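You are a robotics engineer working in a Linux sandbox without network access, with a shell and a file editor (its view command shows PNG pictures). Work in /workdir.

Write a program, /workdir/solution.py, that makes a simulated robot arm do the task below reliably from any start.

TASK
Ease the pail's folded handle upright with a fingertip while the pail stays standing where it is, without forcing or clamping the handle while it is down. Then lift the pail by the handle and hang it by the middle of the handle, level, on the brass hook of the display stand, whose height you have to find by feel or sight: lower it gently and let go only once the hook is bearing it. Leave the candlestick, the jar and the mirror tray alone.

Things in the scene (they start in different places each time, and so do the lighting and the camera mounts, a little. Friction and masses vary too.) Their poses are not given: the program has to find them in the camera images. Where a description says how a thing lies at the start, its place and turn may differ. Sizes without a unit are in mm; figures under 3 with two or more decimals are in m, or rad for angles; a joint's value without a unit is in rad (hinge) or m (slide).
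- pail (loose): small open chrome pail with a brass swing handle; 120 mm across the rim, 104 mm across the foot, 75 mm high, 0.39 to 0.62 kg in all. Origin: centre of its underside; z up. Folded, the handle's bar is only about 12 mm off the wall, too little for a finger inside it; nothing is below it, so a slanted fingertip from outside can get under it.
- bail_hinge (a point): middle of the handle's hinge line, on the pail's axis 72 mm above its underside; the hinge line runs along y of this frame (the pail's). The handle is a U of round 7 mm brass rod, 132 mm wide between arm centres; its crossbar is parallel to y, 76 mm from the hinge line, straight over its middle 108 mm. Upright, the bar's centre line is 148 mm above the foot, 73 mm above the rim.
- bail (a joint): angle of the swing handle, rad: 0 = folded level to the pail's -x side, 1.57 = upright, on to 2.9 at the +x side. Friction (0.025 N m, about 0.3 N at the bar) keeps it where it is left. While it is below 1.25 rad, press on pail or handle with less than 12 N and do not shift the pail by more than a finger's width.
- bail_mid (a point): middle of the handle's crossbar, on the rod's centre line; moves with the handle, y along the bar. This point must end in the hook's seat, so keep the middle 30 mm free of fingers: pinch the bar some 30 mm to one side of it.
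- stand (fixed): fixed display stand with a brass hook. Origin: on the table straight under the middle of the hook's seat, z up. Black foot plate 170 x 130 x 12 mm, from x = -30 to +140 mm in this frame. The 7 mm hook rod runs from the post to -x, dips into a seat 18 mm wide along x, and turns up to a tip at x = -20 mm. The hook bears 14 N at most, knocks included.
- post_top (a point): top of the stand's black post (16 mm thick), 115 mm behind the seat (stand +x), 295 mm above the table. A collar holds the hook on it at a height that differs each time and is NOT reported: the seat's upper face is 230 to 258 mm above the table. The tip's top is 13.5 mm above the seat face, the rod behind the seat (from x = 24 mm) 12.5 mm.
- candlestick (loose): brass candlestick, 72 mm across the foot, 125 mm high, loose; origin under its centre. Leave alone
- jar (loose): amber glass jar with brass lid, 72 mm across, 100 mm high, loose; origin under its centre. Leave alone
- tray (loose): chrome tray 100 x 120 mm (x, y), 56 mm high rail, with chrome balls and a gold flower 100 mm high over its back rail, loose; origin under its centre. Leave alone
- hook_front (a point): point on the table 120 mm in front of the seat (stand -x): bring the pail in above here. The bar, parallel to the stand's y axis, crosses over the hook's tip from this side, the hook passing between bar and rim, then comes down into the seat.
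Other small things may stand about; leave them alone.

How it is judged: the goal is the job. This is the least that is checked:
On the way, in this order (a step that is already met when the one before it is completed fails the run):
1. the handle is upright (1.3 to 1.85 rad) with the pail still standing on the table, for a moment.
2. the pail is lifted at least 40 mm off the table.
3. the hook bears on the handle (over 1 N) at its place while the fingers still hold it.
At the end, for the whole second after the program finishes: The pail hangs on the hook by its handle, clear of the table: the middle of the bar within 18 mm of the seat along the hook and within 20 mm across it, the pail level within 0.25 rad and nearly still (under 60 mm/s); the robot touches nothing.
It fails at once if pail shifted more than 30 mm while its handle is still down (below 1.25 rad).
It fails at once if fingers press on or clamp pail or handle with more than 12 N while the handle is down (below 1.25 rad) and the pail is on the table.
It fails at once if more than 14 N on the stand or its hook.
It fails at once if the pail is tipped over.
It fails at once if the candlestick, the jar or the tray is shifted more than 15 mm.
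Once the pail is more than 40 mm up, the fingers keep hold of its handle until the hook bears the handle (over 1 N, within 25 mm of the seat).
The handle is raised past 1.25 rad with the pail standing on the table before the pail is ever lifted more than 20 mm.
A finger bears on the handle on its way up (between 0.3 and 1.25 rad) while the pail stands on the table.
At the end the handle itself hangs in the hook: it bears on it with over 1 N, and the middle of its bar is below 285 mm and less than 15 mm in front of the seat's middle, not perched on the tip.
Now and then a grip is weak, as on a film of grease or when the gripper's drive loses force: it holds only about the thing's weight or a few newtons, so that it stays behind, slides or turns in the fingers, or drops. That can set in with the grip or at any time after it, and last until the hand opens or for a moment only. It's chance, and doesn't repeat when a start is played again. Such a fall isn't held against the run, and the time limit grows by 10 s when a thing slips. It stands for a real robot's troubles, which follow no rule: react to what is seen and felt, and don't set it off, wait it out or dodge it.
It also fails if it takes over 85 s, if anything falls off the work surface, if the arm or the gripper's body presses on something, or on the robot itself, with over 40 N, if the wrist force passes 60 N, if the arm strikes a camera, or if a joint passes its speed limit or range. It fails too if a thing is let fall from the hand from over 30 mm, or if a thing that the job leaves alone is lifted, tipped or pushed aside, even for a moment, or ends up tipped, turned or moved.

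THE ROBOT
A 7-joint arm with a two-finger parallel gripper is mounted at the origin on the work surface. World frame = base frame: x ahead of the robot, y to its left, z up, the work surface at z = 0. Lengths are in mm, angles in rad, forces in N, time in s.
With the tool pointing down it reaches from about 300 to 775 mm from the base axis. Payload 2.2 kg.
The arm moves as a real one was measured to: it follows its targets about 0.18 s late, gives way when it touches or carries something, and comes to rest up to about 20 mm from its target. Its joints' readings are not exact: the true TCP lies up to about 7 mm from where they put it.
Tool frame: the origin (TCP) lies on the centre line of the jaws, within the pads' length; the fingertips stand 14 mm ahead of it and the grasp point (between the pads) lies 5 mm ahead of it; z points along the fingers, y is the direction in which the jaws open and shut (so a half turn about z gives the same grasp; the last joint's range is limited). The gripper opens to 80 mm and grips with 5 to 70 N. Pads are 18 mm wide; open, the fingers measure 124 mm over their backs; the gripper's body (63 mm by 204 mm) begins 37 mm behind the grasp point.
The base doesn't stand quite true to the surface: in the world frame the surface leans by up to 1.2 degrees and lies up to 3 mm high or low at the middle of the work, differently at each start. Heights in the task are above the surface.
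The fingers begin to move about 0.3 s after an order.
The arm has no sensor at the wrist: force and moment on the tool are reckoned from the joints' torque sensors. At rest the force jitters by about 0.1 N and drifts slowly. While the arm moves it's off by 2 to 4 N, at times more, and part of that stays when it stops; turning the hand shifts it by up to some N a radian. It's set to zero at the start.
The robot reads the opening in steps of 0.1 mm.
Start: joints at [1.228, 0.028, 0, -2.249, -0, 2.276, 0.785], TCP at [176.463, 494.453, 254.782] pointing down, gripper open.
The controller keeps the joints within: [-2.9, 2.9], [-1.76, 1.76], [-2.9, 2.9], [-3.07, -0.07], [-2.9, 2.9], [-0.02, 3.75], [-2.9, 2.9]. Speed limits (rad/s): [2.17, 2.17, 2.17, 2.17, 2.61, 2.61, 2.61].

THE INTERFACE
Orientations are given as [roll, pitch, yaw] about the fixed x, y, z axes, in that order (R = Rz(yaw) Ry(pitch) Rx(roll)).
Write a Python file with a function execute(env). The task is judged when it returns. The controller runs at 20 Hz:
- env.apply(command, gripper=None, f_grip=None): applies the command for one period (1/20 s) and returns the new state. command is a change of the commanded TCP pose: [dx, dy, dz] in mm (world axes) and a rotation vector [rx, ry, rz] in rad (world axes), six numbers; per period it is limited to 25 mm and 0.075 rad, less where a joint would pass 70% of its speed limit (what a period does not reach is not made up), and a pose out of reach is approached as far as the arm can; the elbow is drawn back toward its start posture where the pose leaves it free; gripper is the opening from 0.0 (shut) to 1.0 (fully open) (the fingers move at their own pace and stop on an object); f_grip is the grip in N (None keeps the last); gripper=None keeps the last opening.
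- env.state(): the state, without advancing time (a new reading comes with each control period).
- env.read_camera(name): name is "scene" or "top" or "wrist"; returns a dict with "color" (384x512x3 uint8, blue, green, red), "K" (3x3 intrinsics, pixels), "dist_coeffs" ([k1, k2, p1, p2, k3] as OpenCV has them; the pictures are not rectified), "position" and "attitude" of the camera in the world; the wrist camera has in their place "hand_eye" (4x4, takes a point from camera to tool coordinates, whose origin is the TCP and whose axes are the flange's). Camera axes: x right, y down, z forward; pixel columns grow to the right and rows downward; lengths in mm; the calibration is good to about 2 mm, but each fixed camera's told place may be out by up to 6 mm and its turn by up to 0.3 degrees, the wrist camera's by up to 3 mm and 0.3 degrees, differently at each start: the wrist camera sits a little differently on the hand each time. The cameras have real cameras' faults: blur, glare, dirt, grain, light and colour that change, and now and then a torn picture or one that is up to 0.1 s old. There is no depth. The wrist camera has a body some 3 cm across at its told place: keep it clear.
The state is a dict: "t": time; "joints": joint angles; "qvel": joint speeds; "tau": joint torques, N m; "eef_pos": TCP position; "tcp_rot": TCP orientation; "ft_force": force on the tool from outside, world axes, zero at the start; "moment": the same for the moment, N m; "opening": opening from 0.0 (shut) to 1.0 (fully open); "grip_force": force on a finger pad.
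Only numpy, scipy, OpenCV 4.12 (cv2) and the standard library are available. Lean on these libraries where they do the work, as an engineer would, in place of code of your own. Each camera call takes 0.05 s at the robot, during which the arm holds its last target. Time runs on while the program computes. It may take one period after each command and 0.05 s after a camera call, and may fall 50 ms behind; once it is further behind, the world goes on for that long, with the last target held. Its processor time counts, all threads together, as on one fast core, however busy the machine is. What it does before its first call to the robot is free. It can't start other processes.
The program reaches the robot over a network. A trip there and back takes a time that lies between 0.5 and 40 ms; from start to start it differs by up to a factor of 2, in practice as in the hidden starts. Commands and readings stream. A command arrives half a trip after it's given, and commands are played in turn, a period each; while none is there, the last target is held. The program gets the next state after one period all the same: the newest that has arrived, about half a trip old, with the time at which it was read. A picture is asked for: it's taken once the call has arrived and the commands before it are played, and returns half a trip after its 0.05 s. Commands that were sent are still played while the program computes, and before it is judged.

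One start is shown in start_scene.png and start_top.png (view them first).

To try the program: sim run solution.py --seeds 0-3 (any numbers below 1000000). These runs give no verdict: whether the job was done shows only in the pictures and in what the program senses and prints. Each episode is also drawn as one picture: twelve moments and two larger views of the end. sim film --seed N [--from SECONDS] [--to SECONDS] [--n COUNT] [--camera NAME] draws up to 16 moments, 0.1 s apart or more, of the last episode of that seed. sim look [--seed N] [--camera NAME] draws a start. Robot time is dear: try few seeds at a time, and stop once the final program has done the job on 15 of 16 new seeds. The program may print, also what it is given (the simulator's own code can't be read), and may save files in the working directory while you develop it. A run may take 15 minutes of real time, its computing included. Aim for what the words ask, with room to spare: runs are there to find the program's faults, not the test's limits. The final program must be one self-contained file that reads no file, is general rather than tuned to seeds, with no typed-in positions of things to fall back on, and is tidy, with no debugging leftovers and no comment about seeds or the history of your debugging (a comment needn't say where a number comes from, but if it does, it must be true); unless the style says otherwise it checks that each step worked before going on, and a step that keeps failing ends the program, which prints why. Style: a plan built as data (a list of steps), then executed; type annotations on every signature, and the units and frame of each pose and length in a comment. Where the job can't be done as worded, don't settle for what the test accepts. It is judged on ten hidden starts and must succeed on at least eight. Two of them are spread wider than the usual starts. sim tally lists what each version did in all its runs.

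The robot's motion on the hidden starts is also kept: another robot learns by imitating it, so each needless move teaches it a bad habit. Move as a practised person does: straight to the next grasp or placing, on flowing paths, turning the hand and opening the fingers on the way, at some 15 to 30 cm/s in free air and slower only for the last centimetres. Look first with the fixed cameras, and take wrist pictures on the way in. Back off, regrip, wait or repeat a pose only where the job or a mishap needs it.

```bash
cd /workdir; ls -la; sim --help; nproc; python3 -V
```

View /workdir/start_scene.png

View /workdir/start_top.png

```text
total 380
drwxr-xr-x  3 agent agent   4096 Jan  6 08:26 .
drwxr-xr-x 23 root  root    4096 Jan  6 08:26 ..
drwxr-xr-x  2 agent agent   4096 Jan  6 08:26 pics
-rw-r--r--  1 agent agent 195474 Jan  1  1970 start_scene.png
-rw-r--r--  1 agent agent 176302 Jan  1  1970 start_top.png
usage: sim [-h] {run,look,film,tally} ...

positional arguments:
  {run,look,film,tally}

options:
  -h, --help            show this help message and exit
4
Python 3.13.15
```

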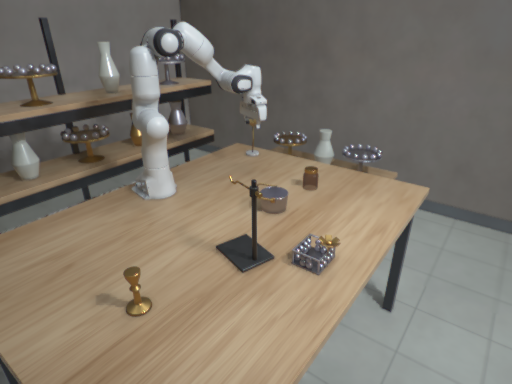

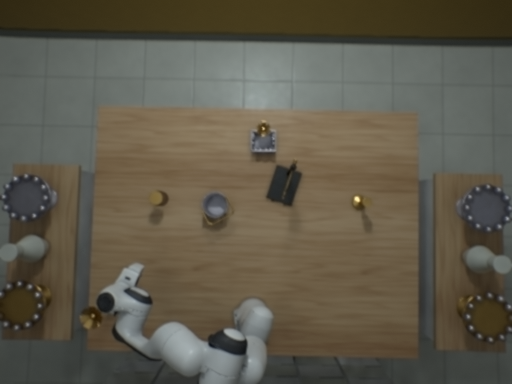

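```bash
cd /workdir; sim run --help; sim look --help; sim film --help; sim tally --help; ls pics; which sim; python3 -c "import cv2,scipy,numpy;print(cv2.__version__,scipy.__version__,numpy.__version__)"; pip list 2>/dev/null
```

```bash
cd /workdir; for s in 0 1 2; do sim look --seed $s; done; sim look --seed 0 --camera wrist; ls -la pics
```

```text
usage: sim run [-h] [--seeds SEEDS] [--film] program

positional arguments:
  program

options:
  -h, --help     show this help message and exit
  --seeds SEEDS
  --film
usage: sim look [-h] [--seed SEED] [--camera CAMERA]

options:
  -h, --help       show this help message and exit
  --seed SEED
  --camera CAMERA
usage: sim film [-h] [--seed SEED] [--from START] [--to STOP] [--n N]
                [--camera CAMERA]

options:
  -h, --help       show this help message and exit
  --seed SEED
  --from START
  --to STOP
  --n N
  --camera CAMERA
usage: sim tally [-h] [program]

positional arguments:
  program

options:
  -h, --help  show this help message and exit
/bin/sim
4.12.0 1.16.1 2.3.5
```

```text
picture: /workdir/pics/look_1.png
picture: /workdir/pics/look_2.png
picture: /workdir/pics/look_3.png
picture: /workdir/pics/look_4.png
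total 1032
drwxr-xr-x 2 agent agent   4096 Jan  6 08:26 .
drwxr-xr-x 3 agent agent   4096 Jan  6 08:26 ..
-rw-r--r-- 1 agent agent 390245 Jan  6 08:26 look_1.png
-rw-r--r-- 1 agent agent 226382 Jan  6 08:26 look_2.png
-rw-r--r-- 1 agent agent 200366 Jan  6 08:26 look_3.png
-rw-r--r-- 1 agent agent 221852 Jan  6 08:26 look_4.png
```

View /workdir/pics/look_1.png

View /workdir/pics/look_2.png

View /workdir/pics/look_3.png

View /workdir/pics/look_4.png

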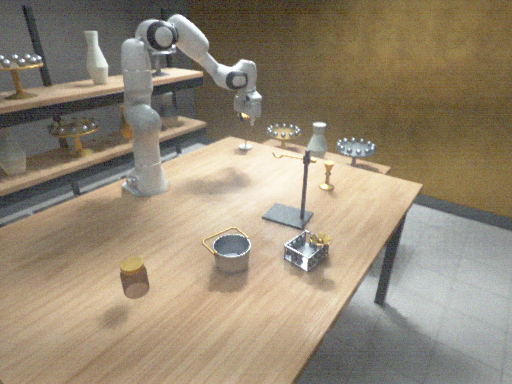

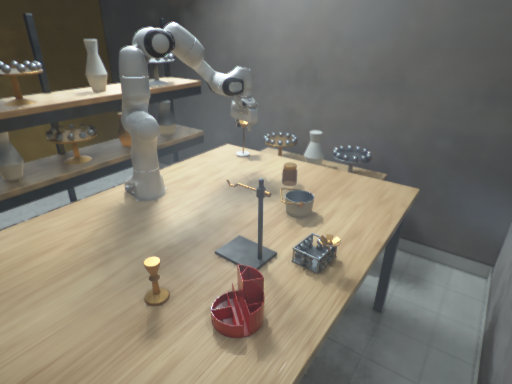

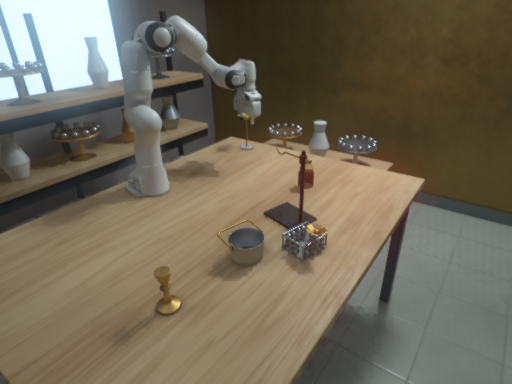

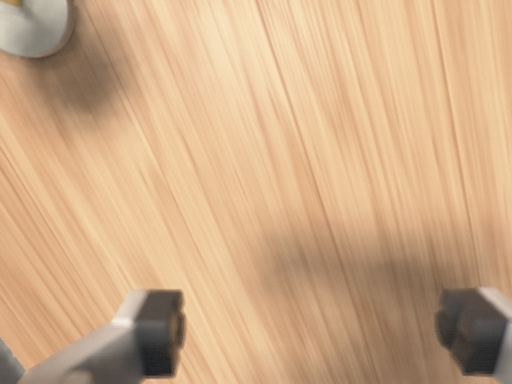

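```bash
cd /workdir; mkdir -p data; cat > grab.py <<'E'
import pickle,time,os,numpy as np
def execute(env):
    d={'state':env.state()}
    for n in ['scene','top','wrist']:
        d[n]=[env.read_camera(n) for _ in range(2)]
    i=len([f for f in os.listdir('/workdir/data') if f.startswith('g')])
    name='/workdir/data/g_%d.pkl'%time.time_ns()
    pickle.dump(d,open(name,'wb'))
    print(name)
    np.set_printoptions(precision=4,suppress=True)
    if i<2:
      print(d['state'])
      for n in ['scene','top','wrist']:
        print(n,{k:v for k,v in d[n][0].items() if k!='color'})
E
time sim run grab.py --seeds 0-11; ls data
```

```text
seed 0: ran (1.67 s)
  peaks (forces smoothed over 0.04 s; joint_speed as a share of its limit): {'wrist_N': 0.04, 'joint_speed': 0.0}
  printed:
    /workdir/data/g_1799224028329320280.pkl
    {'t': 0.0, 'joints': array([ 1.2279,  0.0352,  0.0001, -2.2483, -0.    ,  2.2763,  0.7854]), 'qvel': array([-0.002 , -0.0007, -0.0015,  0.0002,  0.0009,  0.0028,  0.0003]), 'tau': array([ -0.1245, -30.6617,  -0.0804,  21.3888,   0.4689,   2.4721,
             0.0519]), 'eef_pos': array([176.3225, 494.0636, 251.0175]), 'tcp_rot': array([-3.1416,  0.0071,  1.228 ]), 'ft_force': array([0., 0., 0.]), 'moment': array([-0.002 , -0.0013, -0.003 ]), 'grip_force': 0.0, 'opening': 1.0006211180124223}
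    scene {'K': array([[340.168,   0.   , 253.924],
           [  0.   , 340.168, 190.672],
           [  0.   ,   0.   ,   1.   ]]), 'dist_coeffs': array([0., 0., 0., 0., 0.]), 'position': array([1207.6128, -860.9119,  715.1364]), 'attitude': array([-2.0374, -0.0077,  0.6304])}
    top {'K': array([[350.6773,   0.    , 255.5   ],
           [  0.    , 350.6773, 191.5   ],
           [  0.    ,   0.    ,   1.    ]]), 'dist_coeffs': array([-0.05,  0.06,  0.  ,  0.  ,  0.  ]), 'position': array([ 487.7084,  -31.3075, 1689.5091]), 'attitude': array([-3.0686,  0.0099, -1.5782])}
    wrist {'K': array([[346.44 ,   0.   , 253.7  ],
           [  0.   , 345.976, 192.276],
           [  0.   ,   0.   ,   1.   ]]), 'dist_coeffs': array([-0.0522,  0.0589,  0.0002,  0.0008, -0.0194]), 'hand_eye': array([[  0.0006,  -0.9502,  -0.3116,  65.1862],
           [  1.    ,   0.0009,  -0.0009, -15.9244],
           [  0.0011,  -0.3116,   0.9502, -78.9021],
           [  0.    ,   0.    ,   0.    ,   1.    ]])}
seed 1: ran (1.66 s)
  peaks (forces smoothed over 0.04 s; joint_speed as a share of its limit): {'wrist_N': 0.09, 'joint_speed': 0.0}
  printed:
    /workdir/data/g_1799224028727482596.pkl
seed 2: ran (1.67 s)
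  peaks (forces smoothed over 0.04 s; joint_speed as a share of its limit): {'wrist_N': 0.07, 'joint_speed': 0.0}
  printed:
    /workdir/data/g_1799224028689954750.pkl
    {'t': 0.0, 'joints': array([ 1.2279,  0.0352,  0.0001, -2.2483, -0.    ,  2.2763,  0.7854]), 'qvel': array([ 0.0013,  0.0013,  0.0011, -0.0016,  0.0012, -0.0002, -0.    ]), 'tau': array([ -0.0401, -30.7455,  -0.0038,  21.3468,   0.4677,   2.4653,
             0.047 ]), 'eef_pos': array([176.3201, 494.0662, 251.0165]), 'tcp_rot': array([-3.1416,  0.0071,  1.228 ]), 'ft_force': array([0., 0., 0.]), 'moment': array([ 0.0008,  0.004 , -0.0022]), 'grip_force': 0.0, 'opening': 1.0006211180124223}
    scene {'K': array([[340.168,   0.   , 253.924],
           [  0.   , 340.168, 190.672],
           [  0.   ,   0.   ,   1.   ]]), 'dist_coeffs': array([0., 0., 0., 0., 0.]), 'position': array([1224.1869, -856.4935,  697.809 ]), 'attitude': array([-2.035 ,  0.0118,  0.6351])}
    top {'K': array([[350.6773,   0.    , 255.5   ],
           [  0.    , 350.6773, 191.5   ],
           [  0.    ,   0.    ,   1.    ]]), 'dist_coeffs': array([-0.05,  0.06,  0.  ,  0.  ,  0.  ]), 'position': array([ 475.0175,   -8.7417, 1712.475 ]), 'attitude': array([-3.0598, -0.006 , -1.5562])}
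    wrist {'K': array([[346.44 ,   0.   , 253.7  ],
           [  0.   , 345.976, 192.276],
           [  0.   ,   0.   ,   1.   ]]), 'dist_coeffs': array([-0.0522,  0.0589,  0.0002,  0.0008, -0.0194]), 'hand_eye': array([[  0.0006,  -0.9502,  -0.3116,  65.1885],
           [  1.    ,   0.0009,  -0.0009, -15.917 ],
           [  0.0011,  -0.3116,   0.9502, -78.8999],
           [  0.    ,   0.    ,   0.    ,   1.    ]])}
seed 3: ran (1.69 s)
  peaks (forces smoothed over 0.04 s; joint_speed as a share of its limit): {'wrist_N': 0.05, 'joint_speed': 0.0}
  printed:
    /workdir/data/g_1799224029458929748.pkl
seed 4: ran (1.66 s)
  peaks (forces smoothed over 0.04 s; joint_speed as a share of its limit): {'wrist_N': 0.05, 'joint_speed': 0.0}
  printed:
    /workdir/data/g_1799224033616971791.pkl
seed 5: ran (1.67 s)
  peaks (forces smoothed over 0.04 s; joint_speed as a share of its limit): {'wrist_N': 0.05, 'joint_speed': 0.0}
  printed:
    /workdir/data/g_1799224035035641288.pkl
seed 6: ran (1.69 s)
  peaks (forces smoothed over 0.04 s; joint_speed as a share of its limit): {'wrist_N': 0.06, 'joint_speed': 0.0}
  printed:
    /workdir/data/g_1799224034541341397.pkl
seed 7: ran (1.67 s)
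  peaks (forces smoothed over 0.04 s; joint_speed as a share of its limit): {'wrist_N': 0.04, 'joint_speed': 0.0}
  printed:
    /workdir/data/g_1799224036147721793.pkl
seed 8: ran (1.68 s)
  peaks (forces smoothed over 0.04 s; joint_speed as a share of its limit): {'wrist_N': 0.04, 'joint_speed': 0.0}
  printed:
    /workdir/data/g_1799224039138030283.pkl
seed 9: ran (1.66 s)
  peaks (forces smoothed over 0.04 s; joint_speed as a share of its limit): {'wrist_N': 0.07, 'joint_speed': 0.0}
  printed:
    /workdir/data/g_1799224040258903392.pkl
seed 10: ran (1.68 s)
  peaks (forces smoothed over 0.04 s; joint_speed as a share of its limit): {'wrist_N': 0.06, 'joint_speed': 0.0}
  printed:
    /workdir/data/g_1799224040166823119.pkl
seed 11: ran (1.67 s)
  peaks (forces smoothed over 0.04 s; joint_speed as a share of its limit): {'wrist_N': 0.05, 'joint_speed': 0.0}
  printed:
    /workdir/data/g_1799224040917816822.pkl
12 run
g_1799224028329320280.pkl
g_1799224028689954750.pkl
g_1799224028727482596.pkl
g_1799224029458929748.pkl
g_1799224033616971791.pkl
g_1799224034541341397.pkl
g_1799224035035641288.pkl
g_1799224036147721793.pkl
g_1799224039138030283.pkl
g_1799224040166823119.pkl
g_1799224040258903392.pkl
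g_1799224040917816822.pkl

real	0m17.509s
user	0m0.027s
sys	0m0.004s
```

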